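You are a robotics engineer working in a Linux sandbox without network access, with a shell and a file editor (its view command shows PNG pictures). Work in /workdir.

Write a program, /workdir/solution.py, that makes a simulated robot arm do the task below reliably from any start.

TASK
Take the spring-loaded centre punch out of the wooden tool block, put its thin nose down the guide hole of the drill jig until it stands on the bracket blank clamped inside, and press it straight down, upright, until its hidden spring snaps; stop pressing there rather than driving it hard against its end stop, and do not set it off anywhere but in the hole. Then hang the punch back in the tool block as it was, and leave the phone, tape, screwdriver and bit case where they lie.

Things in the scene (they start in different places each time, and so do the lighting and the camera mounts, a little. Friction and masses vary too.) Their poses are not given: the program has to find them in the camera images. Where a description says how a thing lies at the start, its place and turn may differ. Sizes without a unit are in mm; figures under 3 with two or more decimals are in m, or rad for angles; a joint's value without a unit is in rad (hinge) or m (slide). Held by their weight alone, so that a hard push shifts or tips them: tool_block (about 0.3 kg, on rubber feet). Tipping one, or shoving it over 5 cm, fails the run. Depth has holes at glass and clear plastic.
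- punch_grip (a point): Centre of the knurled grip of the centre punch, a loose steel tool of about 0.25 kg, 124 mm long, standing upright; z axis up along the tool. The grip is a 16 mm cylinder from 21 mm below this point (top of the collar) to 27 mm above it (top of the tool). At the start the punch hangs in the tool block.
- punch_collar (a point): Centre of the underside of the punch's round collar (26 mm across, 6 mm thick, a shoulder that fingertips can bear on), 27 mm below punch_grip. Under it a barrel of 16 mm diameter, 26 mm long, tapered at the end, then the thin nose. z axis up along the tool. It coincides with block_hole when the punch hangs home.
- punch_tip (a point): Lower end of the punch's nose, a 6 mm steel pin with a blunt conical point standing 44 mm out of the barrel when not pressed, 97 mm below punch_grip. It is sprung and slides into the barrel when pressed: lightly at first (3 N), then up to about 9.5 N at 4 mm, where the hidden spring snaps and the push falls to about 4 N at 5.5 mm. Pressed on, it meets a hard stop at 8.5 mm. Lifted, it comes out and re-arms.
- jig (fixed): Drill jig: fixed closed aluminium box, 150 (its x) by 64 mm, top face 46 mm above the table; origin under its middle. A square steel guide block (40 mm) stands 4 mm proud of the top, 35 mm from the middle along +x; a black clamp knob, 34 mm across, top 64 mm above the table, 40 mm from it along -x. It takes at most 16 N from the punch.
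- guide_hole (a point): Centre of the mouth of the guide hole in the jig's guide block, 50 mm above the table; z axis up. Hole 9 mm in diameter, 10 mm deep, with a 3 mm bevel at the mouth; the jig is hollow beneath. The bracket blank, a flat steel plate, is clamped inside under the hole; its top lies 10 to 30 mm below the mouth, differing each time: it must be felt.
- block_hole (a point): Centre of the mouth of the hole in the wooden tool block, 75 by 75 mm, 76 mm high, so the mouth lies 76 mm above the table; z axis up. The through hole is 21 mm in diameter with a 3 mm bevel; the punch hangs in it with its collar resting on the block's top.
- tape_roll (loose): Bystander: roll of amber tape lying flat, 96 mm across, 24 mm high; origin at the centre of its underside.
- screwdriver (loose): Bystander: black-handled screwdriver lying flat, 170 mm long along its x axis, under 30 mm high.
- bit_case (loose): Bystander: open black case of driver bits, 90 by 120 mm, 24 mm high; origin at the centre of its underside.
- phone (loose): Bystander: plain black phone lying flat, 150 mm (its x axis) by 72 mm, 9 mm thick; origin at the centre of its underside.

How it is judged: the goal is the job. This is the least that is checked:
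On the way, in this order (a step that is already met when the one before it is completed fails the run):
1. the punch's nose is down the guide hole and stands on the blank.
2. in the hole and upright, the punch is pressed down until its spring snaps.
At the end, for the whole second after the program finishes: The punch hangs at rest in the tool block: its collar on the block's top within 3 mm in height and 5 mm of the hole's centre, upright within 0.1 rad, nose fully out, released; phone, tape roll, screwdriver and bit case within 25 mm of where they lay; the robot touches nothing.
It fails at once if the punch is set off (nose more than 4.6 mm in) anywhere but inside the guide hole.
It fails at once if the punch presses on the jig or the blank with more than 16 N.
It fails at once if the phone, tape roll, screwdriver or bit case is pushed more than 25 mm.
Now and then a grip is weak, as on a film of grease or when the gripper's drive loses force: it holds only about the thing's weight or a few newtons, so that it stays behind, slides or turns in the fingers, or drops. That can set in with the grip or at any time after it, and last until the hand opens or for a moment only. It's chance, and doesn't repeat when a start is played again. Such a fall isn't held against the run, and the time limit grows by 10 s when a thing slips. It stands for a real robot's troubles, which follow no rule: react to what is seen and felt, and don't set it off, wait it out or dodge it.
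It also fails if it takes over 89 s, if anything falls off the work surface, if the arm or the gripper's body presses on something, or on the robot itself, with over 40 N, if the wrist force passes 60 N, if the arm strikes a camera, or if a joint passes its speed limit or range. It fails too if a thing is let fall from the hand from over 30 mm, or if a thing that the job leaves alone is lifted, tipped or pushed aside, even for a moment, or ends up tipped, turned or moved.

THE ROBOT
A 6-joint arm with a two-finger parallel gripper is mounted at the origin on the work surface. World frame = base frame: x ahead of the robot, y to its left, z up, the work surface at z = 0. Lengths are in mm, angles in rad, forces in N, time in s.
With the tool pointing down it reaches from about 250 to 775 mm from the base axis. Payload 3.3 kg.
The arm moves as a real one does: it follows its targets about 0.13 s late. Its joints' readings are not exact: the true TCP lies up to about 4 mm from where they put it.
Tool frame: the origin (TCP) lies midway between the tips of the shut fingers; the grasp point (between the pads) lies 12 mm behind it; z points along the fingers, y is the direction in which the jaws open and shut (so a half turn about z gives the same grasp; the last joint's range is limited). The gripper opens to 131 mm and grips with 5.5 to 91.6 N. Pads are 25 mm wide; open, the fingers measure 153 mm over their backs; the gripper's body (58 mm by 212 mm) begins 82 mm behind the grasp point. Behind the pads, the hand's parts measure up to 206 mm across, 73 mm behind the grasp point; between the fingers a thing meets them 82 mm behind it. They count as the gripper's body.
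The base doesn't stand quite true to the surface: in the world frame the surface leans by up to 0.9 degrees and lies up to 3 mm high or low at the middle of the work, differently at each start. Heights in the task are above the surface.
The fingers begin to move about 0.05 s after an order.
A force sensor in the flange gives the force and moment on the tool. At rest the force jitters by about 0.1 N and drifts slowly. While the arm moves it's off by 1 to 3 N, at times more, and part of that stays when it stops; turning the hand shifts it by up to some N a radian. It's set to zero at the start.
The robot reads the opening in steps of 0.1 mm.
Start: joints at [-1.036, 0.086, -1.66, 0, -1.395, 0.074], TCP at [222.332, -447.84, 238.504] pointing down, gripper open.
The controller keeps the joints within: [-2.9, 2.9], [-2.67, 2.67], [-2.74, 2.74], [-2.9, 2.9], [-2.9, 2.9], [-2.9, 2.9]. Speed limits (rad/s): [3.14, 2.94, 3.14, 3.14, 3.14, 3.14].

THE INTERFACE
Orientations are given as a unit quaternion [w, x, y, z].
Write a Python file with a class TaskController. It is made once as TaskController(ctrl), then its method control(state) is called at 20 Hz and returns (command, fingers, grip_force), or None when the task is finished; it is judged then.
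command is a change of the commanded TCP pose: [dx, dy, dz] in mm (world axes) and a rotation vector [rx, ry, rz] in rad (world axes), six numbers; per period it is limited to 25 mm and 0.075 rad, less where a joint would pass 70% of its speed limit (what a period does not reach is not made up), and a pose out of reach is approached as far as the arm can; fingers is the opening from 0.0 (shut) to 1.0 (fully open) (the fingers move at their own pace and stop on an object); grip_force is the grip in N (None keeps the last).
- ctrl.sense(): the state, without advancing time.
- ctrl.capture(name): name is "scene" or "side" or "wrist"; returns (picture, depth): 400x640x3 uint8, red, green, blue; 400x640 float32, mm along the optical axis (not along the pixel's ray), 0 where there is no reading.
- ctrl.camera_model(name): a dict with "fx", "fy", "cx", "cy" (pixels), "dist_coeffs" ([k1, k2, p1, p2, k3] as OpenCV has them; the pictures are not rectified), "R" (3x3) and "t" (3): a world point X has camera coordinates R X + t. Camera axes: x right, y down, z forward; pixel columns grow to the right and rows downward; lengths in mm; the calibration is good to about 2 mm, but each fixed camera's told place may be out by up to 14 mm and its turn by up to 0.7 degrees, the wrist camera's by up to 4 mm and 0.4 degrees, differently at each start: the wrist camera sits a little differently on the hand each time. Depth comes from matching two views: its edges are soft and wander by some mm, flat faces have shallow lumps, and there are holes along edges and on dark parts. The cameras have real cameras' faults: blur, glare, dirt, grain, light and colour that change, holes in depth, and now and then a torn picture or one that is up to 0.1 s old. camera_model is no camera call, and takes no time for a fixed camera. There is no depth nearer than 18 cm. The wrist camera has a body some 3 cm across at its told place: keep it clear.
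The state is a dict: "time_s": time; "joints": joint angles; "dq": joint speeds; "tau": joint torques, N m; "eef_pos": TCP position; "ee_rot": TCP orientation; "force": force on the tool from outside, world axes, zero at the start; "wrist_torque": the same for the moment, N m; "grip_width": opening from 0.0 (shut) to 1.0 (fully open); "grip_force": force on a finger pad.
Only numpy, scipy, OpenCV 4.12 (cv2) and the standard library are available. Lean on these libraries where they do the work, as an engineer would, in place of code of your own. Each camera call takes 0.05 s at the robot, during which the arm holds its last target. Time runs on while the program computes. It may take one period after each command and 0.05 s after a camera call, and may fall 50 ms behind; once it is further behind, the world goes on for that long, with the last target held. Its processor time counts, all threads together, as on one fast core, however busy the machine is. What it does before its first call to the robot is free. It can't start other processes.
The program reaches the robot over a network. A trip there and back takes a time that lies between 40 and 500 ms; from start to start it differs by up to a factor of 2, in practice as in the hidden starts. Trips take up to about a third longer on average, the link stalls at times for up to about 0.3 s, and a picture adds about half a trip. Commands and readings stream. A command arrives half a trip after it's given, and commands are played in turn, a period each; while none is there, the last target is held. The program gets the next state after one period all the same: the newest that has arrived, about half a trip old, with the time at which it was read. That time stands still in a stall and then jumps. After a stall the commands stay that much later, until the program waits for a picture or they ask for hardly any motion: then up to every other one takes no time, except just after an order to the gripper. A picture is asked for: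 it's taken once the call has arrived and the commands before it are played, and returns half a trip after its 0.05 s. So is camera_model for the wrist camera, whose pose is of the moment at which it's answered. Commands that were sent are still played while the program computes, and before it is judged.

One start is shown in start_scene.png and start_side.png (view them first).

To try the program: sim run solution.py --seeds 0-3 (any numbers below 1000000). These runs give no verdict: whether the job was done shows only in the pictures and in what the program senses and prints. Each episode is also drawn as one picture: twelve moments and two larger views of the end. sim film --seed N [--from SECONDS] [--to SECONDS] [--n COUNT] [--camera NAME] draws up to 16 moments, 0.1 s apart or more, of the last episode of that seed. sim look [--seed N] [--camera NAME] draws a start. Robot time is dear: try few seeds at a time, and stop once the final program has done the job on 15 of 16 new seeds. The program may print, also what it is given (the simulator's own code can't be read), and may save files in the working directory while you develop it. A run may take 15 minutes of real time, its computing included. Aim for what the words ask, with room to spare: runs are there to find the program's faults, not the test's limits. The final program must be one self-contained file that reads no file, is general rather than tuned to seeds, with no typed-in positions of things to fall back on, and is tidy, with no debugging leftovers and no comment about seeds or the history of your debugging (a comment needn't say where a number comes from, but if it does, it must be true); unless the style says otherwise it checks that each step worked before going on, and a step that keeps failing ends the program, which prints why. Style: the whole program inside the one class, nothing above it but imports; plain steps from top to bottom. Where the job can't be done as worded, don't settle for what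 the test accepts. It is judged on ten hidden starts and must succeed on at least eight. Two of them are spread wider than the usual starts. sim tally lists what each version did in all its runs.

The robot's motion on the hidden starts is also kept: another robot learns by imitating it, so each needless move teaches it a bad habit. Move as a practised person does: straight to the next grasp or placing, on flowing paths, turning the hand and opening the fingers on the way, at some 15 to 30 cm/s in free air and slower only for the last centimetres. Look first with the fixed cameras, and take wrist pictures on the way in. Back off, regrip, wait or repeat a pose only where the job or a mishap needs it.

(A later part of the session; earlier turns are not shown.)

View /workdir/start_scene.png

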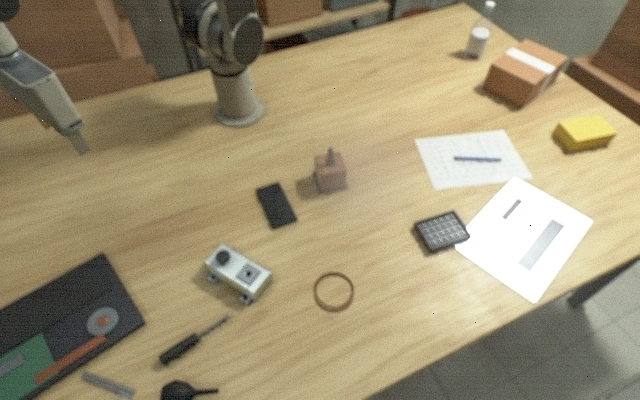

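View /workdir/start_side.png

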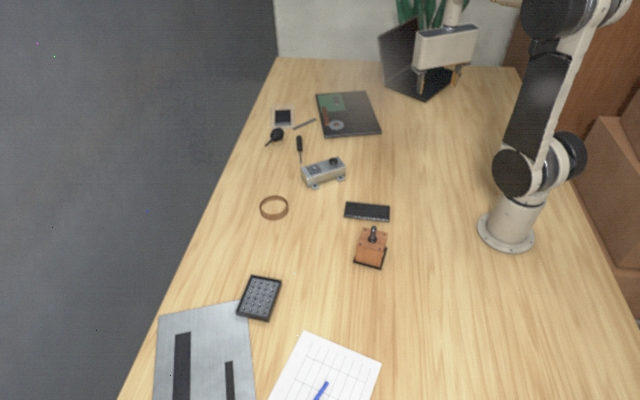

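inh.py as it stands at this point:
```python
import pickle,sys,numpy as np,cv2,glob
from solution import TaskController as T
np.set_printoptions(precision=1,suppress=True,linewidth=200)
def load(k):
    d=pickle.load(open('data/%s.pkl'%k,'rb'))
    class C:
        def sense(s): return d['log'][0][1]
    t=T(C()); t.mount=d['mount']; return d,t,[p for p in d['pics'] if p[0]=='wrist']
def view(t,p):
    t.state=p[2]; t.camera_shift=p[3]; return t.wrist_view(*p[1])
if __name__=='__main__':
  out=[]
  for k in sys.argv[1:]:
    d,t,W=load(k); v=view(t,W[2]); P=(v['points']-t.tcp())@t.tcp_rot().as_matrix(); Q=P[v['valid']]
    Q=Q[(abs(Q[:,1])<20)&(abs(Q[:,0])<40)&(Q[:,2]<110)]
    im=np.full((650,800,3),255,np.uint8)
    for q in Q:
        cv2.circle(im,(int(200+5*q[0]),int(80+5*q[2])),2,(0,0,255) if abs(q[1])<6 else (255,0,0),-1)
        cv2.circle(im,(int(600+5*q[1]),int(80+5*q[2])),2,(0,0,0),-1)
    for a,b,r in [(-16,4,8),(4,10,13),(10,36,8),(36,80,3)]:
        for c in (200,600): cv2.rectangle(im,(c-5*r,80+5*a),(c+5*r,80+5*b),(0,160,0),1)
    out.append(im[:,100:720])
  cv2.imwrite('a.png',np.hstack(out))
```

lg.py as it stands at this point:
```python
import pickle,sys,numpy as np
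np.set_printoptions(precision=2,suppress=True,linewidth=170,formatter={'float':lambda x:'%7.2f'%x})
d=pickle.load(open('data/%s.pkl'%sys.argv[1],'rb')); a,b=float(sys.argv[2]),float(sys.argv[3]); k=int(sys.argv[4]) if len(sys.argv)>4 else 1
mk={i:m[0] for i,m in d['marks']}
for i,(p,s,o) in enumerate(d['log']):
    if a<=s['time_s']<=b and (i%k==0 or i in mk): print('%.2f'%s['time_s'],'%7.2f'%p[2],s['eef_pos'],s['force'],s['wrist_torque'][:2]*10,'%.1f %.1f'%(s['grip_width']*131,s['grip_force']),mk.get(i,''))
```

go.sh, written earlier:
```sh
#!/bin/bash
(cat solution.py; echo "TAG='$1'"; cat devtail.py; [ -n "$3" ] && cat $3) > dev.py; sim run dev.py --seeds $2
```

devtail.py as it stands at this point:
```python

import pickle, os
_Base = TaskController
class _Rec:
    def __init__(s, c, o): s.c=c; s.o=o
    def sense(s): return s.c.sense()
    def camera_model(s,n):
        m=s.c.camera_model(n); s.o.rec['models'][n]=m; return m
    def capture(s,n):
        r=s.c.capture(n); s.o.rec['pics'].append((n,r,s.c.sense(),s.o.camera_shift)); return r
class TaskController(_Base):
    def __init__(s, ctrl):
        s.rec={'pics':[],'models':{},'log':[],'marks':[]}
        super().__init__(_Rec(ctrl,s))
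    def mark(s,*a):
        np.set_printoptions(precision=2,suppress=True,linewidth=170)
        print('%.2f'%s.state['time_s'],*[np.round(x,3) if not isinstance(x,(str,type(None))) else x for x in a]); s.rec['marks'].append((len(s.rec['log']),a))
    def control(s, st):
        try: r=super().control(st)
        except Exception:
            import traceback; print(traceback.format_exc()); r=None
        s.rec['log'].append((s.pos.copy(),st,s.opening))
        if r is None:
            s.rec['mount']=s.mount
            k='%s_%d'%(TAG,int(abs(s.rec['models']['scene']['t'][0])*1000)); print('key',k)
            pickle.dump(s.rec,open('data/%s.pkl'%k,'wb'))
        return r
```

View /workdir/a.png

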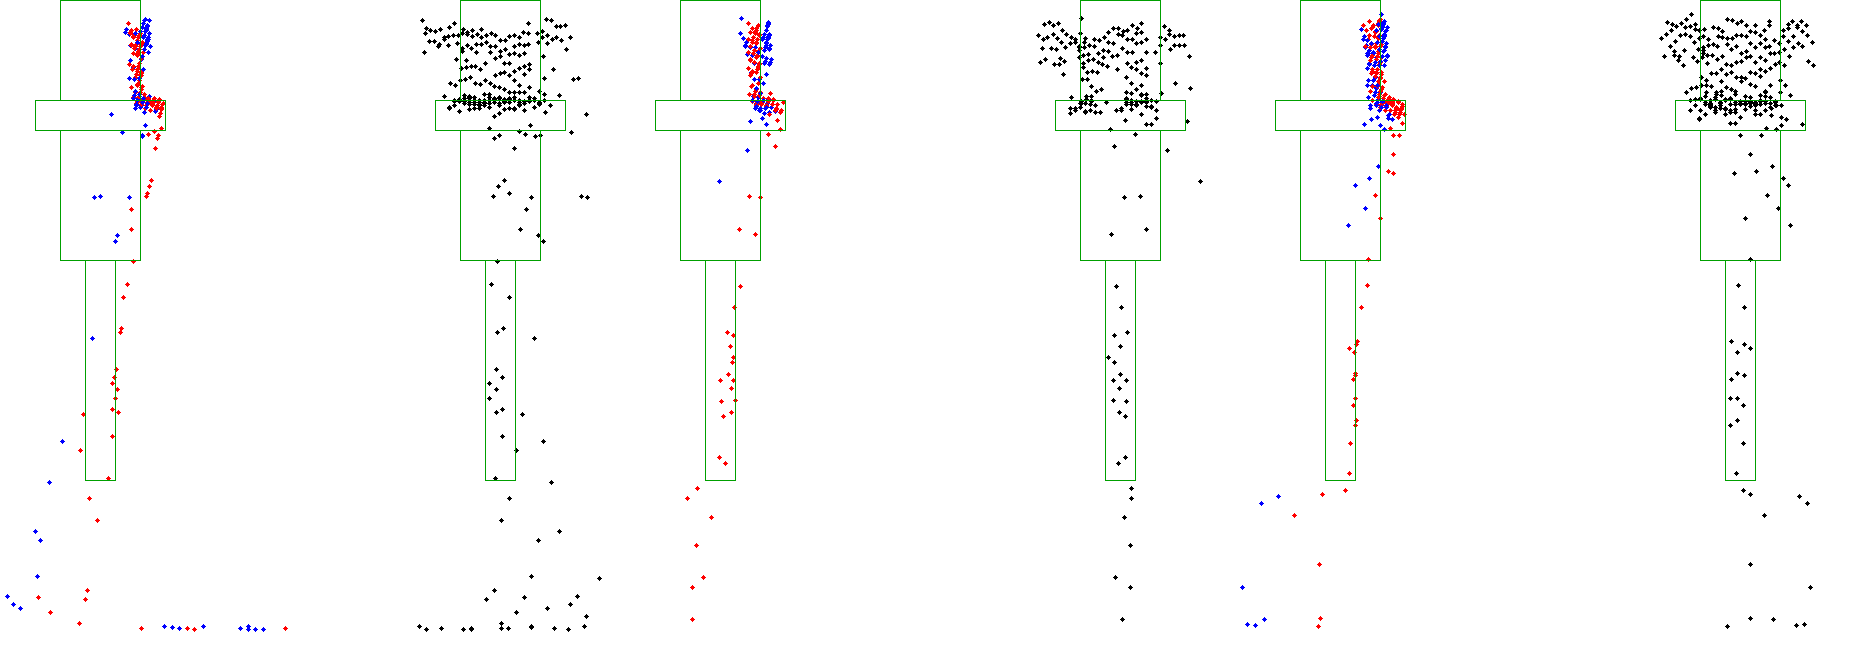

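```bash
cd /workdir; cat > fit.py <<'E'
from inh import *
from scipy import optimize
import time
PARTS=np.array([[6,54,8],[0,6,13],[-26,0,8],[-70,-26,3]],float)
def gap(P,c,ax):
    a=(P-c)@ax; r=np.linalg.norm(P-c-a[:,None]*ax,axis=1)
    return np.maximum(np.maximum(PARTS[:,:1]-a,a-PARTS[:,1:2]),r-PARTS[:,2:]).min(0)
def fit(Q,z0):
    pose=lambda p:(np.array([p[0]+np.tan(p[2])*(p[1]+12),0,p[1]]),-np.array([np.sin(p[2]),0,np.cos(p[2])]))
    r=optimize.least_squares(lambda p:gap(Q,*pose(p)),[0,z0,0],loss='cauchy',f_scale=.7,x_scale=[1,1,.02])
    c,ax=pose(r.x); return r.x*[1,1,100],c-70*ax,r.cost
np.set_printoptions(precision=2)
for k in sys.argv[1:]:
    d,t,W=load(k); v=view(t,W[2]); P=(v['points']-t.tcp())@t.tcp_rot().as_matrix(); Q=P[v['valid']]
    Q=Q[(abs(Q[:,1])<6)&(abs(Q[:,0])<40)&(Q[:,2]<100)].astype(float)
    t0=time.time(); print(k,fit(Q,10),time.time()-t0); print('   no nose',fit(Q[Q[:,2]<20],10), fit(Q[Q[:,2]<20],16))
E
python3 fit.py r_295374 r_321385 r_287497; python3 lg.py r_295374 14.4 15.9 2;python3 lg.py r_287497 13.1 14.5 2
```

```text
r_295374 (array([ 0.37, 10.49,  0.37]), array([ 0.71,  0.  , 80.49]), np.float64(20.507223776282917)) 0.004185676574707031
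   no nose (array([ 0.19, 10.68,  2.15]), array([ 2.19,  0.  , 80.66]), np.float64(12.949652084923184)) (array([-1.06, 31.48, 19.37]), array([ 20.95,   0.  , 100.17]), np.float64(25.6079830765349))
r_321385 (array([-0.12, 10.52, -0.9 ]), array([-0.95,  0.  , 80.51]), np.float64(18.33947471991146)) 0.0025522708892822266
   no nose (array([-0.45, 10.91,  3.79]), array([ 3.06,  0.  , 80.86]), np.float64(8.433826130984844)) (array([-0.45, 10.91,  3.79]), array([ 3.06,  0.  , 80.86]), np.float64(8.433826130987127))
r_287497 (array([ 0.02, 10.75,  0.35]), array([ 0.35,  0.  , 80.74]), np.float64(21.42422606750108)) 0.002077341079711914
   no nose (array([-0.1 , 10.89,  1.82]), array([ 1.6 ,  0.  , 80.88]), np.float64(15.209551388025655)) (array([-0.13, 10.97,  2.42]), array([ 2.12,  0.  , 80.95]), np.float64(15.214250636562769))
14.40  104.22 [ 675.55 -134.33  106.62] [   0.17   -0.23   -2.38] [  -0.03    0.18] 15.0 59.8 
14.50  103.54 [ 675.58 -134.30  105.94] [  -0.05    0.37   -2.01] [  -0.13    0.14] 15.0 59.8 
14.60  102.78 [ 675.57 -134.31  105.18] [  -0.12    0.39   -1.63] [   0.01    0.25] 15.0 59.8 
14.65  102.58 [ 675.64 -134.32  104.98] [  -0.49   -0.12    0.25] [  -0.16    0.76] 15.0 59.8 touch
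14.71  102.39 [ 675.70 -134.32  104.79] [  -0.55    0.01    0.50] [   0.03    1.87] 15.0 59.8 
14.80  101.86 [ 675.73 -134.35  104.26] [  -0.76   -0.08    0.66] [   0.11    1.86] 15.0 59.8 
14.90  101.07 [ 675.69 -134.35  103.47] [  -0.76   -0.14    0.82] [  -0.04    1.37] 15.0 59.8 
15.00  100.52 [ 675.70 -134.33  102.92] [  -0.72    0.03    1.31] [   0.02    1.58] 15.0 59.8 
15.10  100.08 [ 675.77 -134.36  102.48] [  -0.78    0.45    3.94] [   0.06    2.51] 15.0 59.8 
15.20   99.69 [ 675.86 -134.39  102.09] [  -1.59   -0.21    6.06] [   0.04    3.46] 15.0 59.8 
15.30   99.33 [ 675.90 -134.38  101.73] [  -1.48   -0.04    6.81] [  -0.01    4.14] 15.0 59.8 
15.41   98.98 [ 675.95 -134.39  101.38] [  -1.59   -0.23    7.26] [  -0.10    4.51] 15.0 59.8 
15.50   98.72 [ 675.99 -134.40  101.12] [  -1.69   -0.24    8.02] [   0.03    5.00] 15.0 59.8 
15.61   98.69 [ 676.01 -134.41  100.89] [  -2.07   -0.17    8.14] [   0.01    5.38] 15.0 59.8 
15.70   98.69 [ 675.99 -134.42  100.53] [  -1.73    0.17    7.45] [   0.27    4.74] 15.0 59.8 
15.81   98.69 [ 675.88 -134.39   99.95] [  -1.15   -0.00    4.22] [   0.42    3.35] 15.0 59.8 
15.90   98.69 [ 675.78 -134.35   99.43] [  -0.67    0.36    3.49] [   0.59    1.94] 15.0 59.8 
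13.17  110.27 [ 538.34 -209.47  112.66] [   0.09   -0.19   -1.48] [  -0.06   -0.00] 15.0 60.0 
13.26  109.55 [ 538.41 -209.39  111.95] [  -0.29    0.23    1.12] [  -0.26    0.75] 15.0 60.0 touch
13.36  109.02 [ 538.56 -209.41  111.41] [  -0.41   -0.19    1.10] [   0.05    1.48] 15.0 60.0 
13.46  108.20 [ 538.55 -209.38  110.60] [  -0.51   -0.48    1.38] [   0.00    1.37] 15.0 60.0 
13.56  107.50 [ 538.54 -209.39  109.90] [  -0.53   -0.20    1.91] [  -0.13    1.09] 15.0 60.0 
13.66  106.92 [ 538.63 -209.40  109.32] [  -0.53    0.11    4.81] [  -0.02    2.27] 15.0 60.0 
13.77  106.44 [ 538.72 -209.43  108.84] [  -0.98    0.16    6.42] [   0.31    3.64] 15.0 60.0 
13.87  105.95 [ 538.75 -209.44  108.35] [  -0.94   -0.07    6.89] [   0.45    4.12] 15.0 60.0 
13.96  105.65 [ 538.79 -209.47  108.00] [  -1.19    0.48    8.44] [   0.45    4.50] 15.0 60.0 
14.06  105.65 [ 538.82 -209.47  107.61] [  -1.35   -0.18    7.88] [   0.60    4.67] 15.0 60.0 
14.16  105.65 [ 538.72 -209.46  107.00] [  -0.40    0.11    4.94] [   0.54    3.00] 15.0 60.0 
14.27  105.65 [ 538.59 -209.42  106.42] [  -0.44    0.42    3.67] [   0.68    1.44] 15.0 60.0 
14.37  105.65 [ 538.55 -209.39  106.21] [  -0.02    0.34    3.30] [   0.61    0.76] 15.0 60.0 
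14.46  105.65 [ 538.52 -209.38  106.14] [   0.06    0.45    3.60] [   0.42    0.38] 15.0 60.0
```

```bash
cd /workdir; cat > solution.py <<'E'
import cv2
import numpy as np
from scipy import ndimage, optimize, special
from scipy.spatial.transform import Rotation


class TaskController:
    """Takes the centre punch, sets it off in the jig's guide hole and hangs it back.

    The job is a generator that yields one command per period. Lengths in mm, forces in N.
    """

    PERIOD = 0.05
    ROUNDS = 7
    FULL_OPENING = 131.0
    GRIP_FORCE = 60.0
    X, Y, Z = np.eye(3)

    BLOCK_HEIGHT, JIG_HEIGHT, GUIDE_HEIGHT = 76.0, 46.0, 50.0
    # The punch, along its axis from the collar's underside: (from, to, radius) of each part.
    PUNCH = np.array([[6.0, 54, 8], [0, 6, 13], [-26, 0, 8], [-70, -26, 3]])
    TOP, TIP = 54.0, 70.0
    GRASP = 10.0        # fingertips above the collar's underside
    CLEARANCE = 45.0    # under the carried tip, so that it stays clear if the punch slides

    class Mishap(Exception):
        """A step went wrong; the job goes on from what the next look shows."""

    class Failure(Exception):
        """The job cannot go on."""

    def __init__(self, ctrl):
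        self.ctrl = ctrl
        self.state = ctrl.sense()
        self.forces = [self.state["force"]]
        self.pos, self.rot = self.tcp(), self.tcp_rot()     # commanded pose
        self.last_step = np.zeros(3)
        self.opening = self.FULL_OPENING
        self.heading = self.rot.apply(self.X)               # the hand's camera side
        self.up = self.Z                                    # the table's normal
        self.block = self.hole = None                       # mouths of the two holes
        self.held = None                                    # (collar, axis) in the tool frame
        self.last_place = None                              # where the punch was last known to be
        self.marked = False
        self.rays = {}
        model = ctrl.camera_model("wrist")
        self.mount = model, model["R"] @ self.rot.as_matrix(), model["R"] @ self.pos + model["t"]
        self.camera_shift = None
        self.commands = self.job()

    def control(self, state):
        self.state = state
        self.forces = self.forces[-2:] + [state["force"]]
        try:
            return next(self.commands, None)
        except self.Failure as why:
            print("Stopped:", why)
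            return None

    # ------------------------------------------------------------------ the job

    def job(self):
        """Two rounds if all goes well: one does the work, the next sees the punch hang home."""
        self.survey()
        self.last_place = self.block
        for _ in range(self.ROUNDS):
            try:
                if self.held is None:
                    at_block = self.apart(self.last_place, self.block) < 45
                    at_home = at_block and (yield from self.look_at_block())
                    if at_home and self.marked:
                        print("Done: the punch snapped in the guide hole and hangs in the block.")
                        return
                    if at_home:
                        yield from self.take_upright(self.block, self.up)
                    else:
                        yield from self.retrieve()
                    if not self.marked and not self.held_crosswise():
                        yield from self.look_at_jig()
                        yield from self.enter_guide()
                        yield from self.press()
                yield from self.hang()
            except self.Mishap as why:
                print(f"Mishap at {self.state['time_s']:.1f} s: {why}")
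                yield from self.brake()
        raise self.Failure("the mishaps above kept coming back")

    def survey(self):
        """Rough places of the block and the guide hole from the fixed cameras."""
        blocks, holes = [], []
        for name in ("scene", "side") * 3:
            view = self.make_view(name, *self.ctrl.capture(name), self.ctrl.camera_model(name))
            points = view["points"]
            reach = np.hypot(points[..., 0], points[..., 1])
            region = view["valid"] & (reach > 200) & (reach < 880) & (points[..., 0] > 50)
            _, height = self.fit_table(view, region)
            for blob in self.blobs(region & (height > 33), 100):
                p, h = points[blob], height[blob]
                level = np.percentile(h, 60)
                top, raised = np.abs(h - level) < 8, h > level + 8
                if top.sum() < 50 or raised.sum() < 3:
                    continue
                centre, size, angle = self.rectangle(p[top])
                along = np.array([np.cos(angle), np.sin(angle)])
                along *= np.sign(along @ (centre - p[raised, :2].mean(0)))      # away from the knob
                if np.abs(size - 75).max() < 22 and abs(level - self.BLOCK_HEIGHT) < 8:
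                    blocks.append((np.abs(size - 75).sum(), [*centre, self.BLOCK_HEIGHT]))
                if np.abs(size - [150, 64]).max() < 22 and abs(level - self.JIG_HEIGHT) < 6:
                    holes.append((np.abs(size - [150, 64]).sum(), [*(centre + 35 * along), self.GUIDE_HEIGHT]))
            if name == "side" and blocks and holes:
                self.block, self.hole = self.consensus(blocks), self.consensus(holes)
                return
        raise self.Failure("the fixed cameras show no " + ("jig" if blocks else "tool block"))

    def look_at_block(self):
        """Measures the block with the wrist camera and tells whether the punch hangs in it."""
        self.opening = 50.0
        for _ in range(3):
            yield from self.travel(self.block - 20 * self.heading + 85 * self.Z, self.upright_hand())
            view = yield from self.look()
            first = self.camera_shift is None
            if first:
                view = self.calibrate_camera(view)
            found = view and self.find_block(view)
            if found:
                self.hole = self.hole + first * (found[0] - self.block)     # the fixed cameras' error
                self.block, self.up = found
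                top = self.find_punch_top(view, self.block)
                return top is not None and np.linalg.norm(top - self.block - self.TOP * self.up) < 7
        raise self.Failure("the wrist camera cannot make out the tool block")

    def take_upright(self, collar, axis):
        """Grips the punch from above, along its axis, with the fingertips just over the collar."""
        grasp = collar + self.GRASP * axis
        hand = self.turned(self.rot, self.rot.apply(-self.Z), axis)
        yield from self.move([grasp + 58 * axis, grasp], hand, speed=170, corner=12, finish=(12, 70))
        yield from self.close(collar, axis)

    def look_at_jig(self):
        """Carries the punch to the jig; one picture shows the hole and the punch in the hand."""
        for _ in range(3):
            over = self.hole - 20 * self.heading + (self.CLEARANCE + self.TIP) * self.up
            yield from self.carry(over)
            view = yield from self.look()
            self.check_hold(view)
            hole = self.find_guide(view)
            if hole is not None:
                self.hole = hole
                return
        raise self.Mishap("the wrist camera cannot make out the guide block")

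    def enter_guide(self):
        """Feels the nose through the mouth of the guide hole, slowly enough not to set it off."""
        mouth, hand = self.pose_for(self.hole + self.TIP * self.up)
        yield from self.move([mouth + 20 * self.up, mouth + 4 * self.up], hand, speed=120, corner=12,
                             finish=(8, 40))
        yield from self.tare()
        if (yield from self.feel_down(mouth - 7 * self.up, lead=2.2)) > 0.5:
            raise self.Mishap("the nose does not go down the guide hole")

    def press(self):
        """Goes down to the blank and on until the push has passed its peak, and no further.

        The target leads the measured place only by a little, which bounds the overrun
        whatever the link's delay.
        """
        mouth, _ = self.pose_for(self.hole + self.TIP * self.up)
        peak, touched = 0.0, None
        for _ in range(400):
            push = self.felt() @ self.up
            depth = (mouth - self.tcp()) @ self.up
            peak = max(peak, push)
            if push < 1.8 and peak < 5:
                touched = None
            elif touched is None:
                touched = depth
            if (peak > 6.5 and push < peak - 2.2) or push > 12.5 or depth > 42 + self.held[0][2]:
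                break
            yield from self.creep(lead=3.2 if touched is None else 1.6)
        self.marked = peak > 7.5 and push < peak - 2.2
        self.mark("press", peak, push, touched, depth)
        if not self.marked:
            raise self.Mishap(f"no snap was felt (greatest push {peak:.1f} N)")
        if depth - touched > 7.5 or self.held[0][2] > self.GRASP + 20:
            yield from self.move([self.pos + 6 * self.up], speed=40)
            yield from self.release(80.0)
            raise self.Mishap("the punch slid in the fingers; it is left standing in the jig to be gripped anew")

    def hang(self):
        """Carries the punch to the block, lowers it until its collar is felt to bear, and lets go."""
        crosswise = self.held_crosswise()
        yield from self.carry(self.block + (self.CLEARANCE + self.TIP) * self.up)
        if not crosswise:
            self.check_hold((yield from self.look()))
        home, hand = self.pose_for(self.block)
        start = self.TIP + 8 if crosswise else 3.0
        yield from self.move([home + 95 * self.up, home + start * self.up], hand, speed=200, corner=12,
                             finish=(28, 80))
        yield from self.tare()
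        left = 0.0
        if crosswise:
            left = yield from self.feel_down(home + 10 * self.up, lead=2.8)
        if left < 0.5:
            left = yield from self.feel_down(home - 2 * self.up, lead=1.3, enough=12)
        self.mark("hang", left, self.felt())
        if left > 15:
            raise self.Mishap("the punch does not go down into the block")
        yield from self.release(50.0)
        if crosswise:
            self.heading = self.unit(self.block * [1, 1, 0])
            back = self.pos - 45 * self.rot.apply(self.Z)
            yield from self.move([back, back + 90 * self.Z], speed=200)

    # ------------------------------------------------------------------ after a slip

    def retrieve(self):
        """Looks for the punch, first where it was lost, and grips it where it stands or lies."""
        self.opening = 60.0
        for spot in (self.last_place, self.hole, (self.hole + self.block) / 2, self.block):
            over = spot * [1, 1, 0] + 225 * self.Z
            yield from self.travel(over - 45 * self.heading, self.upright_hand())
            view = yield from self.look()
            if self.find_punch_top(view, self.hole) is not None:
                return (yield from self.take_from_jig())
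            lying = self.find_lying_punch(view, spot, 280)
            if lying:
                return (yield from self.take_lying(*lying))
            if self.find_punch_top(view, self.block) is not None and spot is not self.last_place:
                self.last_place = self.block
                raise self.Mishap("the punch stayed in the block")
        raise self.Failure("the punch was lost and is nowhere to be seen")

    def take_from_jig(self):
        self.last_place = self.hole
        yield from self.travel(self.hole * [1, 1, 0] + 225 * self.Z - 45 * self.heading, self.upright_hand())
        top = self.find_punch_top((yield from self.look()), self.hole)
        if top is None:
            raise self.Mishap("the punch no longer stands in the jig")
        axis = self.unit(top - (self.hole - 6 * self.up))
        yield from self.take_upright(top - self.TOP * axis, axis)

    def take_lying(self, collar, axis):
        """Grips the lying punch with a leaning hand, which can then stand it upright."""
        for _ in range(6):
            self.last_place = collar
            yield from self.travel(collar - 35 * self.heading + 115 * self.Z, self.upright_hand())
            view = yield from self.look()
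            before, found = collar, self.find_lying_punch(view, collar, 150)
            if not found:
                raise self.Mishap("the lying punch is not where it was seen")
            collar, axis = found
            if np.linalg.norm(collar - before) < 4:     # it has stopped rolling
                break
        grasp, hand = self.plan_lying_grasp(view, collar, axis)
        self.mark("lying", collar, axis, grasp, hand.as_matrix())
        self.opening = 36.0
        back = hand.apply(-self.Z)
        yield from self.move([grasp + 30 * back + 85 * self.Z], hand, speed=150)
        yield from self.move([grasp + 40 * back, grasp + 6 * self.up], speed=120, finish=(12, 40))
        yield from self.tare()
        if (yield from self.feel_down(grasp, lead=1.3, enough=10)) > 0.5:
            yield from self.move([self.tcp() + 0.5 * self.up])
        yield from self.close(collar, axis)

    def plan_lying_grasp(self, view, collar, axis):
        """The hand leans over the punch's top end, as far as the reach and the things around allow."""
        level = self.unit(axis * [1, 1, 0])
        middle = collar + 26 * axis
        around = view["points"][view["valid"]]
        around = around[(self.apart(around, middle) < 260) & (around[:, 2] > middle[2] - 4)]
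        around = around[self.punch_gap(around, collar, axis) > 5]
        options = []
        for lean in np.radians([40, 30, 20]):
            z = -np.cos(lean) * self.Z - np.sin(lean) * level
            grasp = middle + (12.5 * np.sin(lean) - 9) * self.Z
            wrist_reach = self.apart(grasp - 340 * z, np.zeros(3))
            for y in np.outer([1, -1], np.cross(self.Z, level)):
                x = np.cross(y, z)
                hand = Rotation.from_matrix(np.c_[x, y, z])
                p = np.abs(hand.inv().apply(around - grasp))
                fingers = (p[:, 0] < 14) & (p[:, 1] < 32 + 0.3 * p[:, 2])
                body = (p[:, 0] < 35) & (p[:, 1] < 112) & (p[:, 2] > 78)
                twist = np.arccos(self.unit(x * [1, 1, 0]) @ self.unit((grasp - 340 * z) * [1, 1, 0]))
                if (fingers | body).sum() < 25 and 250 < wrist_reach < 770 and twist < 2.2:
                    options.append((0.1 * twist - lean, grasp, hand))
        if not options:
            raise self.Failure("the dropped punch lies where the hand cannot get at it")
        return min(options, key=lambda option: option[0])[1:]

    # ------------------------------------------------------------------ the hand

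    def close(self, collar, axis):
        yield from self.settle()
        self.opening = 0.0
        for _ in range(25):
            yield from self.step()
            if self.state["grip_force"] > 0.7 * self.GRIP_FORCE and 12 < self.width() < 19:
                inward = self.tcp_rot().inv()
                self.held = inward.apply(collar - self.tcp()) * [1, 0, 1], self.unit(inward.apply(axis) * [1, 0, 1])
                self.mark("held", *self.held)
                return
        why = f"no firm grip ({self.width():.1f} mm, {self.state['grip_force']:.0f} N)"
        yield from self.release(50.0)
        raise self.Mishap(why)

    def release(self, opening):
        self.held, self.opening = None, opening
        for _ in range(30):
            yield from self.step()
            if self.width() > 30:
                return
        raise self.Failure("the fingers do not open")

    def check_hold(self, view):
        """Measures how the punch sits in the fingers: it may have slid or turned."""
        points = self.tcp_rot().inv().apply(view["points"][view["valid"]] - self.tcp())
        points = points[(np.abs(points[:, 1]) < 6) & (np.abs(points[:, 0]) < 45) & (points[:, 2] < 100)]
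        if len(points) < 30:
            return

        def pose(p):
            return np.array([p[0] + np.tan(p[2]) * (p[1] + 12), 0, p[1]]), -np.array([np.sin(p[2]), 0, np.cos(p[2])])

        # The collar's top shows as the most crowded level.
        levels = np.arange(-2.0, 56)
        crowd = (np.abs(points[:, 2] - levels[:, None]) < 1.5).sum(1)
        fits = [optimize.least_squares(lambda p: np.r_[self.punch_gap(points, *pose(p)), p[0]],
                                       [0, levels[np.argmax(crowd)] + 6, turn],
                                       loss="cauchy", f_scale=0.7, x_scale=[1, 1, 0.02]) for turn in (-0.15, 0, 0.15)]
        collar, axis = pose(min(fits, key=lambda fit: fit.cost).x)
        self.mark("hold", collar, axis, len(points), crowd.max())
        if np.linalg.norm(collar - self.held[0] - self.TIP * (axis - self.held[1])) > 2:
            self.held = collar, axis

    def held_crosswise(self):
        return abs(self.held[1][0]) > 0.7

    def upright_hand(self):
        hand = Rotation.from_matrix(np.c_[self.heading, np.cross(-self.Z, self.heading), -self.Z])
        return self.turned(hand, self.Z, self.up)

    def pose_for(self, collar):
        """The TCP's place and turn that hold the punch upright with its collar at the given place."""
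        hand = self.upright_hand()
        hand = self.turned(hand, hand.apply(self.held[1]), self.up)
        return collar - hand.apply(self.held[0]), hand

    # ------------------------------------------------------------------ motion

    def travel(self, place, hand):
        """Moves the empty hand, first drawing the fingers clear of whatever stands between them."""
        rise = place[2] - self.pos[2]
        yield from self.move([self.pos + rise * self.up, place] if rise > 15 else [place], hand, corner=20)

    def carry(self, collar):
        """Draws the punch straight out of where it is and brings it, upright, over a place."""
        tip = self.pos + self.rot.apply(self.held[0] - self.TIP * self.held[1])
        if self.held_crosswise():
            # The wrist has room to one side of the block, not between the block and the base.
            across = self.unit(np.cross(self.Z, self.block))
            self.heading = across * np.copysign(1, np.cross(self.pos, self.rot.apply(self.X))[2])
            yield from self.move([self.pos * [1, 1, 0] + (collar[2] + 25) * self.Z])
            yield from self.move(*[[p] if i == 0 else p for i, p in enumerate(self.pose_for(collar))], speed=200)
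            return
        place, hand = self.pose_for(collar)
        rise = self.block[2] + self.CLEARANCE + 5 - tip[2]
        if self.apart(place, self.pos) < 10 and rise < 35:
            yield from self.move([place], hand)
            return
        in_guide = self.hole[2] - tip[2] if self.apart(tip, self.hole) < 20 else 0
        out = self.pos + max(rise, 0) * self.rot.apply(self.held[1])
        yield from self.move([out, place], hand, corner=35, turn_after=max(rise - 35, 0),
                             start=(in_guide, 50) if in_guide > 0 else (25, 90))

    def move(self, points, hand=None, speed=280.0, corner=25.0, start=(0, 0), finish=(0, 0), turn_after=0.0):
        """Follows straight lines with rounded corners, turning the hand on the way.

        start and finish are (length, speed) of slower stretches at the ends.
        """
        acceleration = 700.0
        knots = [self.pos, *points]
        path = [self.pos]
        u = np.linspace(0, 1, 40)[:, None]
        for a, b, c in zip(knots, knots[1:], knots[2:]):
            p, q = (b + (n - b) * min(0.6, corner / (np.linalg.norm(n - b) + 1e-9)) for n in (a, c))
            path.extend((1 - u) ** 2 * p + 2 * u * (1 - u) * b + u ** 2 * q)
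        path = np.array(path + [knots[-1]])
        length = np.r_[0, np.cumsum(np.linalg.norm(np.diff(path, axis=0), axis=1))]
        s = np.linspace(0, length[-1] + 1e-6, int(length[-1] / 2) + 5)
        path = np.stack([np.interp(s, length, x) for x in path.T], 1)

        bend = np.linalg.norm(np.diff(path, 2, axis=0), axis=1) / s[1] ** 2
        v = np.r_[0, np.minimum(speed, np.sqrt(1.5 * acceleration / (bend + 1e-9))), 0]
        v = np.where(s < start[0], np.minimum(v, start[1]), v)
        v = np.where(s[-1] - s < finish[0], np.minimum(v, finish[1]), v)
        v = np.sqrt(np.min(v ** 2 + 2 * acceleration * np.abs(s[:, None] - s), axis=1))
        t = np.r_[0, np.cumsum(2 * s[1] / (v[1:] + v[:-1]))]

        turn = np.zeros(3) if hand is None else (hand * self.rot.inv()).as_rotvec()
        if s[-1] < 0.5 and np.linalg.norm(turn) < 0.002:
            return
        wait = min(np.interp(turn_after, s, t) / t[-1], 0.8)
        duration = max(t[-1], 1.4 * np.linalg.norm(turn) / (1 - wait))
        share = np.linspace(0, 1, int(duration / self.PERIOD) + 2)
        route = np.stack([np.interp(share * t[-1], t, x) for x in path.T], 1)
        u = np.clip((share - wait) / (1 - wait), 0, 1)
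        before = self.state["force"]
        for shift, part in zip(np.diff(route, axis=0), np.diff(u * u * (3 - 2 * u))):
            yield from self.step(shift, part * turn)
            bump = self.state["force"] - before
            if np.linalg.norm(bump) > 18 and bump @ shift < 0 and self.state["force"] @ shift < 0:
                self.last_step = np.zeros(3)
                yield from self.step(self.tcp() - self.pos if np.linalg.norm(self.tcp() - self.pos) < 25
                                     else 25 * self.unit(self.tcp() - self.pos))
                raise self.Failure("the hand ran into something")

    def feel_down(self, goal, lead, enough=0.0):
        """Creeps down to the goal, giving way sideways on a bevel; returns the way left.

        A touch within `enough` of the goal ends it.
        """
        blocked = 0
        for _ in range(300):
            left = (self.tcp() - goal) @ self.up
            force = self.felt()
            push = force @ self.up
            side = force - push * self.up
            if left < 0.5 or (push > 1.8 and left < enough) or blocked > 25:
                break
            if push > 1.8 or np.linalg.norm(side) > 2.2:
                blocked += 1
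                self.mark("blocked", left, force)
                yield from self.step(0.25 * self.unit(side) * (np.linalg.norm(side) > 0.6))
            else:
                yield from self.creep(lead)
        return left

    def creep(self, lead):
        ahead = (self.tcp() - self.pos) @ self.up
        yield from self.step(-np.clip(lead - ahead, 0, lead / 4) * self.up)

    def brake(self):
        while np.linalg.norm(self.last_step) > 3:
            yield self.command(self.last_step - 3 * self.unit(self.last_step), np.zeros(3))

    def settle(self):
        for _ in range(30):
            if np.linalg.norm(self.tcp() - self.pos) < 1.5 and np.abs(self.state["dq"]).max() < 0.02:
                return
            yield from self.step()

    def tare(self):
        yield from self.settle()
        self.force_zero = np.median(self.forces, axis=0)

    def step(self, shift=np.zeros(3), turn=np.zeros(3)):
        """One period, watching that a held punch is still between the fingers."""
        yield self.command(shift, turn)
        if self.held is not None:
            if self.width() < 9:
                self.held = None
                raise self.Mishap("the punch slipped out of the fingers")
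            self.last_place = self.tcp()

    def command(self, shift, turn):
        self.pos, self.rot, self.last_step = self.pos + shift, Rotation.from_rotvec(turn) * self.rot, shift
        return np.r_[shift, turn], self.opening / self.FULL_OPENING, self.GRIP_FORCE

    def tcp(self):
        return np.array(self.state["eef_pos"], float)

    def tcp_rot(self):
        return Rotation.from_quat(np.roll(self.state["ee_rot"], -1))

    def width(self):
        return self.state["grip_width"] * self.FULL_OPENING

    def felt(self):
        return self.state["force"] - self.force_zero

    # ------------------------------------------------------------------ seeing

    def look(self):
        """A wrist picture with the arm at rest."""
        yield from self.settle()
        picture, depth = self.ctrl.capture("wrist")
        self.state = self.ctrl.sense()
        self.pos, self.rot = self.tcp(), self.tcp_rot()
        return self.wrist_view(picture, depth)

    def wrist_view(self, picture, depth):
        model, R, t = self.mount
        t = t + R[:, 1] * (self.camera_shift or 0.0)
        R = R @ self.tcp_rot().as_matrix().T
        return self.make_view("wrist", picture, depth, {**model, "R": R, "t": t - R @ self.tcp()})

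    def make_view(self, name, picture, depth, model):
        if name not in self.rays:
            K = np.array([[model["fx"], 0, model["cx"]], [0, model["fy"], model["cy"]], [0, 0, 1]])
            pixels = np.dstack(np.indices(depth.shape, np.float32)[::-1]).reshape(-1, 1, 2)
            flat = cv2.undistortPoints(pixels, K, np.asarray(model["dist_coeffs"]))
            self.rays[name] = np.dstack([flat.reshape(*depth.shape, 2), np.ones_like(depth)])
        points = (self.rays[name] * depth[..., None] - np.float32(model["t"])) @ np.float32(model["R"])
        return {"picture": picture, "depth": depth, "model": model, "points": points, "valid": depth > 0}

    def calibrate_camera(self, view):
        """Finds the wrist camera's sideways error: the fingers mirror each other about the TCP."""
        y, z = np.meshgrid(np.arange(-300, 301) * 0.2, np.arange(-40, 6))
        front = np.dstack([np.full_like(y, 12.5), y, z]) @ self.tcp_rot().as_matrix().T + self.tcp()
        shade = np.log(self.sample(view["picture"], view["model"], front).mean(-1) + 10)
        edges = ndimage.gaussian_filter1d(shade, 4, axis=1, order=1)
        edges = np.tanh(edges / np.percentile(np.abs(edges), 95)) * (np.abs(y) > self.width() / 2 - 5)
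        shifts = np.arange(-55, 56)
        match = [-(edges * np.roll(edges[:, ::-1], k, 1)).sum() / (edges ** 2).sum() for k in shifts]
        self.camera_shift = 0.1 * shifts[np.argmax(match)] if max(match) > 0.2 else 0.0
        self.mark("cal", self.camera_shift, max(match))
        return self.wrist_view(view["picture"], view["depth"])

    def find_block(self, view):
        """The middle of the block's top and the table's normal."""
        distance = self.apart(view["points"], self.block)
        plane, height = self.fit_table(view, distance < 250)
        for top in self.blobs(view["valid"] & (distance < 120) & (np.abs(height - self.BLOCK_HEIGHT) < 3), 800):
            centre, size, _ = self.rectangle(view["points"][top])
            self.mark("block", centre, size)
            if np.abs(size - 74.5).max() < 4:
                return np.r_[centre, plane @ [*centre, 1] + np.median(height[top])], self.unit(np.r_[-plane[:2], 1])
        return None

    def find_guide(self, view):
        """The mouth of the guide hole, as the middle of the raised square around it."""
        points = view["points"]
        distance = self.apart(points, self.hole)
        plane, height = self.fit_table(view, distance < 250)
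        tops = self.blobs(view["valid"] & (distance < 60) & (np.abs(height - self.GUIDE_HEIGHT - 0.5) < 2.5), 150)
        if not tops:
            return None
        centre, _, angle = self.rectangle(points[tops[0]])
        radius = self.apart(points, centre)
        use = view["valid"] & (radius > 10) & (radius < 31) & (np.abs(height - 48) < 6)
        xy, h = points[use, :2], height[use]

        def misfit(p):
            u = (xy - p[:2]) @ [[np.cos(p[2]), -np.sin(p[2])], [np.sin(p[2]), np.cos(p[2])]]
            return p[3] - 4 + 4 * special.expit(20 - np.abs(u)).prod(1) - h

        fit = optimize.least_squares(misfit, [*centre, angle, self.GUIDE_HEIGHT], loss="soft_l1")
        self.mark("guide", fit.x, len(h), np.std(fit.fun))
        if len(h) < 400 or np.std(fit.fun) > 1.3:
            return None
        return np.r_[fit.x[:2], plane @ [*fit.x[:2], 1] + fit.x[3]]

    def find_punch_top(self, view, mouth):
        """The top of a punch that stands in a hole."""
        points = view["points"][view["valid"]]
        above = points[:, 2] - mouth[2]
        points = points[(self.apart(points, mouth) < 50) & (above > 35) & (points[:, 2] < self.tcp()[2] - 15)]
        if len(points) < 15:
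            return None
        level = np.sort(points[:, 2])[-8]
        top = np.r_[np.median(points[points[:, 2] > level - 5, :2], axis=0), level]
        self.mark("top", top - mouth, len(points))
        return top

    def find_lying_punch(self, view, near, extent):
        """(collar, axis) of the punch lying on its side: matches its relief, then fits its shape."""
        plane, height = self.fit_table(view, self.apart(view["points"], near) < 350)
        x, y = np.meshgrid(*(np.arange(-extent, extent, 2.0) + c for c in near[:2]))
        grid = np.dstack([x, y, plane[0] * x + plane[1] * y + plane[2] + 13])
        relief = self.sample(np.float32(np.clip(height, 0, 35) * view["valid"]), view["model"], grid, cv2.INTER_NEAREST)
        u, v = np.meshgrid(*[np.arange(-62, 63, 2.0)] * 2)
        guesses = []
        for angle in np.radians(np.arange(0, 360, 12)):
            c, s = np.cos(angle), np.sin(angle)
            along, across = c * u + s * v, c * v - s * u
            shape = np.zeros_like(u)
            for low, high, radius in self.PUNCH[::-1]:
                part = (along >= low) & (along <= high) & (np.abs(across) < radius)
                shape[part] = (13 - 0.09 * along + np.sqrt(np.abs(radius ** 2 - across ** 2)))[part]
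            window = (along > -40) & (along < 62) & (np.abs(across) < 17)
            kernel = np.float32((shape - shape[window].mean()) * window)
            score = cv2.filter2D(relief, -1, kernel)
            for _ in range(2):
                _, best, _, spot = cv2.minMaxLoc(score)
                guesses.append((best, grid[spot[1], spot[0]], angle))
                cv2.circle(score, spot, 25, 0, -1)

        cloud = view["points"][view["valid"] & (height > 5) & (height < 50)].astype(float)

        def pose(p):
            return p[:3], np.array([np.cos(p[3]) * np.cos(p[4]), np.sin(p[3]) * np.cos(p[4]), np.sin(p[4])])

        found = []
        for _, collar, angle in sorted(guesses, key=lambda guess: -guess[0])[:24]:
            p = np.r_[collar, angle, -0.09]
            points = cloud[self.punch_gap(cloud, *pose(p)) < 7]
            if len(points) < 100:
                continue
            fit = optimize.least_squares(lambda p: self.punch_gap(points, *pose(p)), p, loss="cauchy",
                                         x_scale=[1, 1, 1, 0.03, 0.03], max_nfev=20)
            found.append((np.mean(np.abs(fit.fun) < 1.5), pose(fit.x), len(points)))
        found.sort(key=lambda f: -f[0])
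        for f in found[:24:3]:
            self.mark("cand", f[0], *f[1], f[2])
        return found[0][1] if found and found[0][0] > 0.6 else None

    @staticmethod
    def fit_table(view, region):
        """The table's plane z = a x + b y + c, and every pixel's height above it."""
        points = view["points"]
        low = points[region & view["valid"] & (np.abs(points[..., 2]) < 60)][::7].astype(float)
        A = np.c_[low[:, :2], np.ones(len(low))]
        keep = np.abs(low[:, 2] - np.median(low[:, 2])) < 25
        for tolerance in (12, 7, 5, 3, 3):
            plane = np.linalg.lstsq(A[keep], low[keep, 2], rcond=None)[0]
            keep = np.abs(A @ plane - low[:, 2]) < tolerance
        return plane, points[..., 2] - points[..., :2] @ plane[:2] - plane[2]

    def punch_gap(self, points, collar, axis):
        """Distance of points from the punch's surface, negative inside."""
        along = (points - collar) @ axis
        radius = np.linalg.norm(points - collar - along[:, None] * axis, axis=1)
        low, high, size = self.PUNCH.T[..., None]
        return np.maximum(np.maximum(low - along, along - high), radius - size).min(0)

    # ------------------------------------------------------------------ geometry

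    @staticmethod
    def sample(image, model, points, interpolation=cv2.INTER_CUBIC):
        seen = points @ model["R"].T + model["t"]
        pixels = seen[..., :2] / seen[..., 2:] * [model["fx"], model["fy"]] + [model["cx"], model["cy"]]
        return cv2.remap(image, np.float32(pixels), None, interpolation)

    @staticmethod
    def blobs(mask, least):
        """The mask's connected parts of at least so many pixels, largest first."""
        mask = cv2.morphologyEx(np.uint8(mask), cv2.MORPH_CLOSE, np.ones((1, 1)))
        mask = ndimage.binary_opening(mask, np.ones((2, 2)))
        _, labels, stats, _ = cv2.connectedComponentsWithStats(np.uint8(mask))
        areas = stats[:, cv2.CC_STAT_AREA]
        return [labels == i for i in np.argsort(-areas) if i > 0 and areas[i] >= least]

    @staticmethod
    def rectangle(points):
        """Centre, (length, width) and direction of the smallest rectangle round the points, from above."""
        centre, size, angle = cv2.minAreaRect(np.ascontiguousarray(points[:, :2], np.float32))
        return np.array(centre), np.sort(size)[::-1], np.radians(angle + 90 * (size[1] > size[0]))

    def consensus(self, candidates):
        """The mean of the best (misfit, place) candidate and those that agree with it."""
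        places = np.array([place for _, place in sorted(candidates)])
        return places[self.apart(places, places[0]) < 50].mean(0)

    @staticmethod
    def apart(a, b):
        return np.hypot(a[..., 0] - b[0], a[..., 1] - b[1])

    @staticmethod
    def unit(vector):
        return vector / (np.linalg.norm(vector) + 1e-12)

    @staticmethod
    def turned(hand, direction, goal):
        """The hand after the least turn that takes a direction to its goal."""
        return Rotation.align_vectors([goal], [direction])[0] * hand
E
sed -i '/MORPH_CLOSE/d' solution.py
python3 - <<'E'
s=open('/workdir/devtail.py').read()
s=s.replace("s.o.camera_shift))","getattr(s.o,'camera_shift',0)))")
open('/workdir/devtail.py','w').write(s)
E
./go.sh s 12-15
```

```text
seed 12: ran (20.33 s, 0.05 s of it while the program computed)
  peaks (forces smoothed over 0.04 s; joint_speed as a share of its limit): {'wrist_N': 8.51, 'joint_speed': 0.18}
  printed:
    2.65 cal -0.9 0.607
    2.65 block [ 567.13 -254.38] [74.77 74.45]
    2.65 top [-0.6  -0.75 54.16] 178
    4.15 held [-0.58  0.    9.71] [ 0.  0. -1.]
    7.31 hold [-0.79  0.   10.17] [-0.01 -0.   -1.  ] 93 20
    7.31 guide [463.31 168.24   1.15  49.87] 1012 0.86
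    11.91 press 11.001 7.957 25.054 29.712
    15.49 hold [-0.22  0.   10.29] [-0. -0. -1.] 140 48
    17.54 hang 1.93 [-1.09  0.59  6.39]
    19.00 block [ 567.22 -252.96] [73.88 73.77]
    19.00 top [ 1.49 -1.98 54.39] 130
    Done: the punch snapped in the guide hole and hangs in the block.
    key s_271998
seed 13: ran (19.18 s, 0.1 s of it while the program computed)
  peaks (forces smoothed over 0.04 s; joint_speed as a share of its limit): {'wrist_N': 8.27, 'joint_speed': 0.18}
  printed:
    2.88 cal 1.6 0.776
    2.88 block [ 595.52 -258.32] [74.78 74.58]
    2.88 top [ 0.81 -1.06 54.91] 171
    4.38 held [-0.07  0.    9.84] [ 0.  0. -1.]
    7.58 hold [-0.08  0.    9.97] [ 0.01 -0.   -1.  ] 107 15
    7.58 guide [473.7  129.7    1.27  49.75] 1044 0.916
    11.22 press 10.743 6.915 21.686 26.493
    14.41 hold [-0.69  0.    9.84] [-0. -0. -1.] 144 58
    16.31 hang 1.993 [-1.03  0.71  4.46]
    17.84 block [ 594.95 -258.09] [74.62 74.41]
    17.84 top [ 1.07 -1.31 57.06] 173
    Done: the punch snapped in the guide hole and hangs in the block.
    key s_289546
seed 14: ran (18.17 s, 0.1 s of it while the program computed)
  peaks (forces smoothed over 0.04 s; joint_speed as a share of its limit): {'wrist_N': 8.6, 'joint_speed': 0.2}
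  printed:
    2.75 cal 0.6 0.697
    2.75 block [ 541.64 -145.46] [74.51 74.16]
    2.75 top [-0.12  0.5  54.49] 156
    4.25 held [-0.63  0.    9.89] [ 0.  0. -1.]
    7.23 hold [-0.65  0.    9.7 ] [ 0.01 -0.   -1.  ] 146 47
    7.23 guide [665.01 267.45   1.98  49.91] 940 0.87
    10.53 press 10.636 6.857 15.33 20.553
    13.56 hold [-0.64  0.    9.61] [ 0. -0. -1.] 142 47
    15.41 hang 1.727 [-0.18 -0.03  3.46]
    16.84 block [ 541.82 -144.58] [76.25 74.39]
    16.84 top [ 0.71 -1.3  54.84] 157
    Done: the punch snapped in the guide hole and hangs in the block.
    key s_313171
seed 15: ran (18.53 s, 0.1 s of it while the program computed)
  peaks (forces smoothed over 0.04 s; joint_speed as a share of its limit): {'wrist_N': 7.86, 'joint_speed': 0.23}
  printed:
    3.46 cal -4.2 0.513
    3.46 block [486.35 112.65] [74.52 73.94]
    3.46 top [ 0.01 -2.37 54.41] 164
    4.96 held [0.16 0.   9.87] [ 0. -0. -1.]
    7.59 hold [1.32 0.   9.75] [-0.01 -0.   -1.  ] 153 44
    7.59 guide [ 533.39 -243.99    1.01   49.79] 1037 0.858
    10.94 press 10.555 8.11 11.27 15.887
    13.82 hold [ 1.31  0.   10.21] [-0.01 -0.   -1.  ] 103 19
    15.78 hang 2.095 [-1.57 -0.19  5.89]
    17.21 block [486.07 111.79] [74.64 74.46]
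    17.21 top [ 1.76 -0.39 54.6 ] 156
    Done: the punch snapped in the guide hole and hangs in the block.
    key s_326888
seed 12 drawn, picture: /workdir/pics/film_23_12.png
seed 13 drawn, picture: /workdir/pics/film_23_13.png
seed 14 drawn, picture: /workdir/pics/film_23_14.png
seed 15 drawn, picture: /workdir/pics/film_23_15.png
4 run
```

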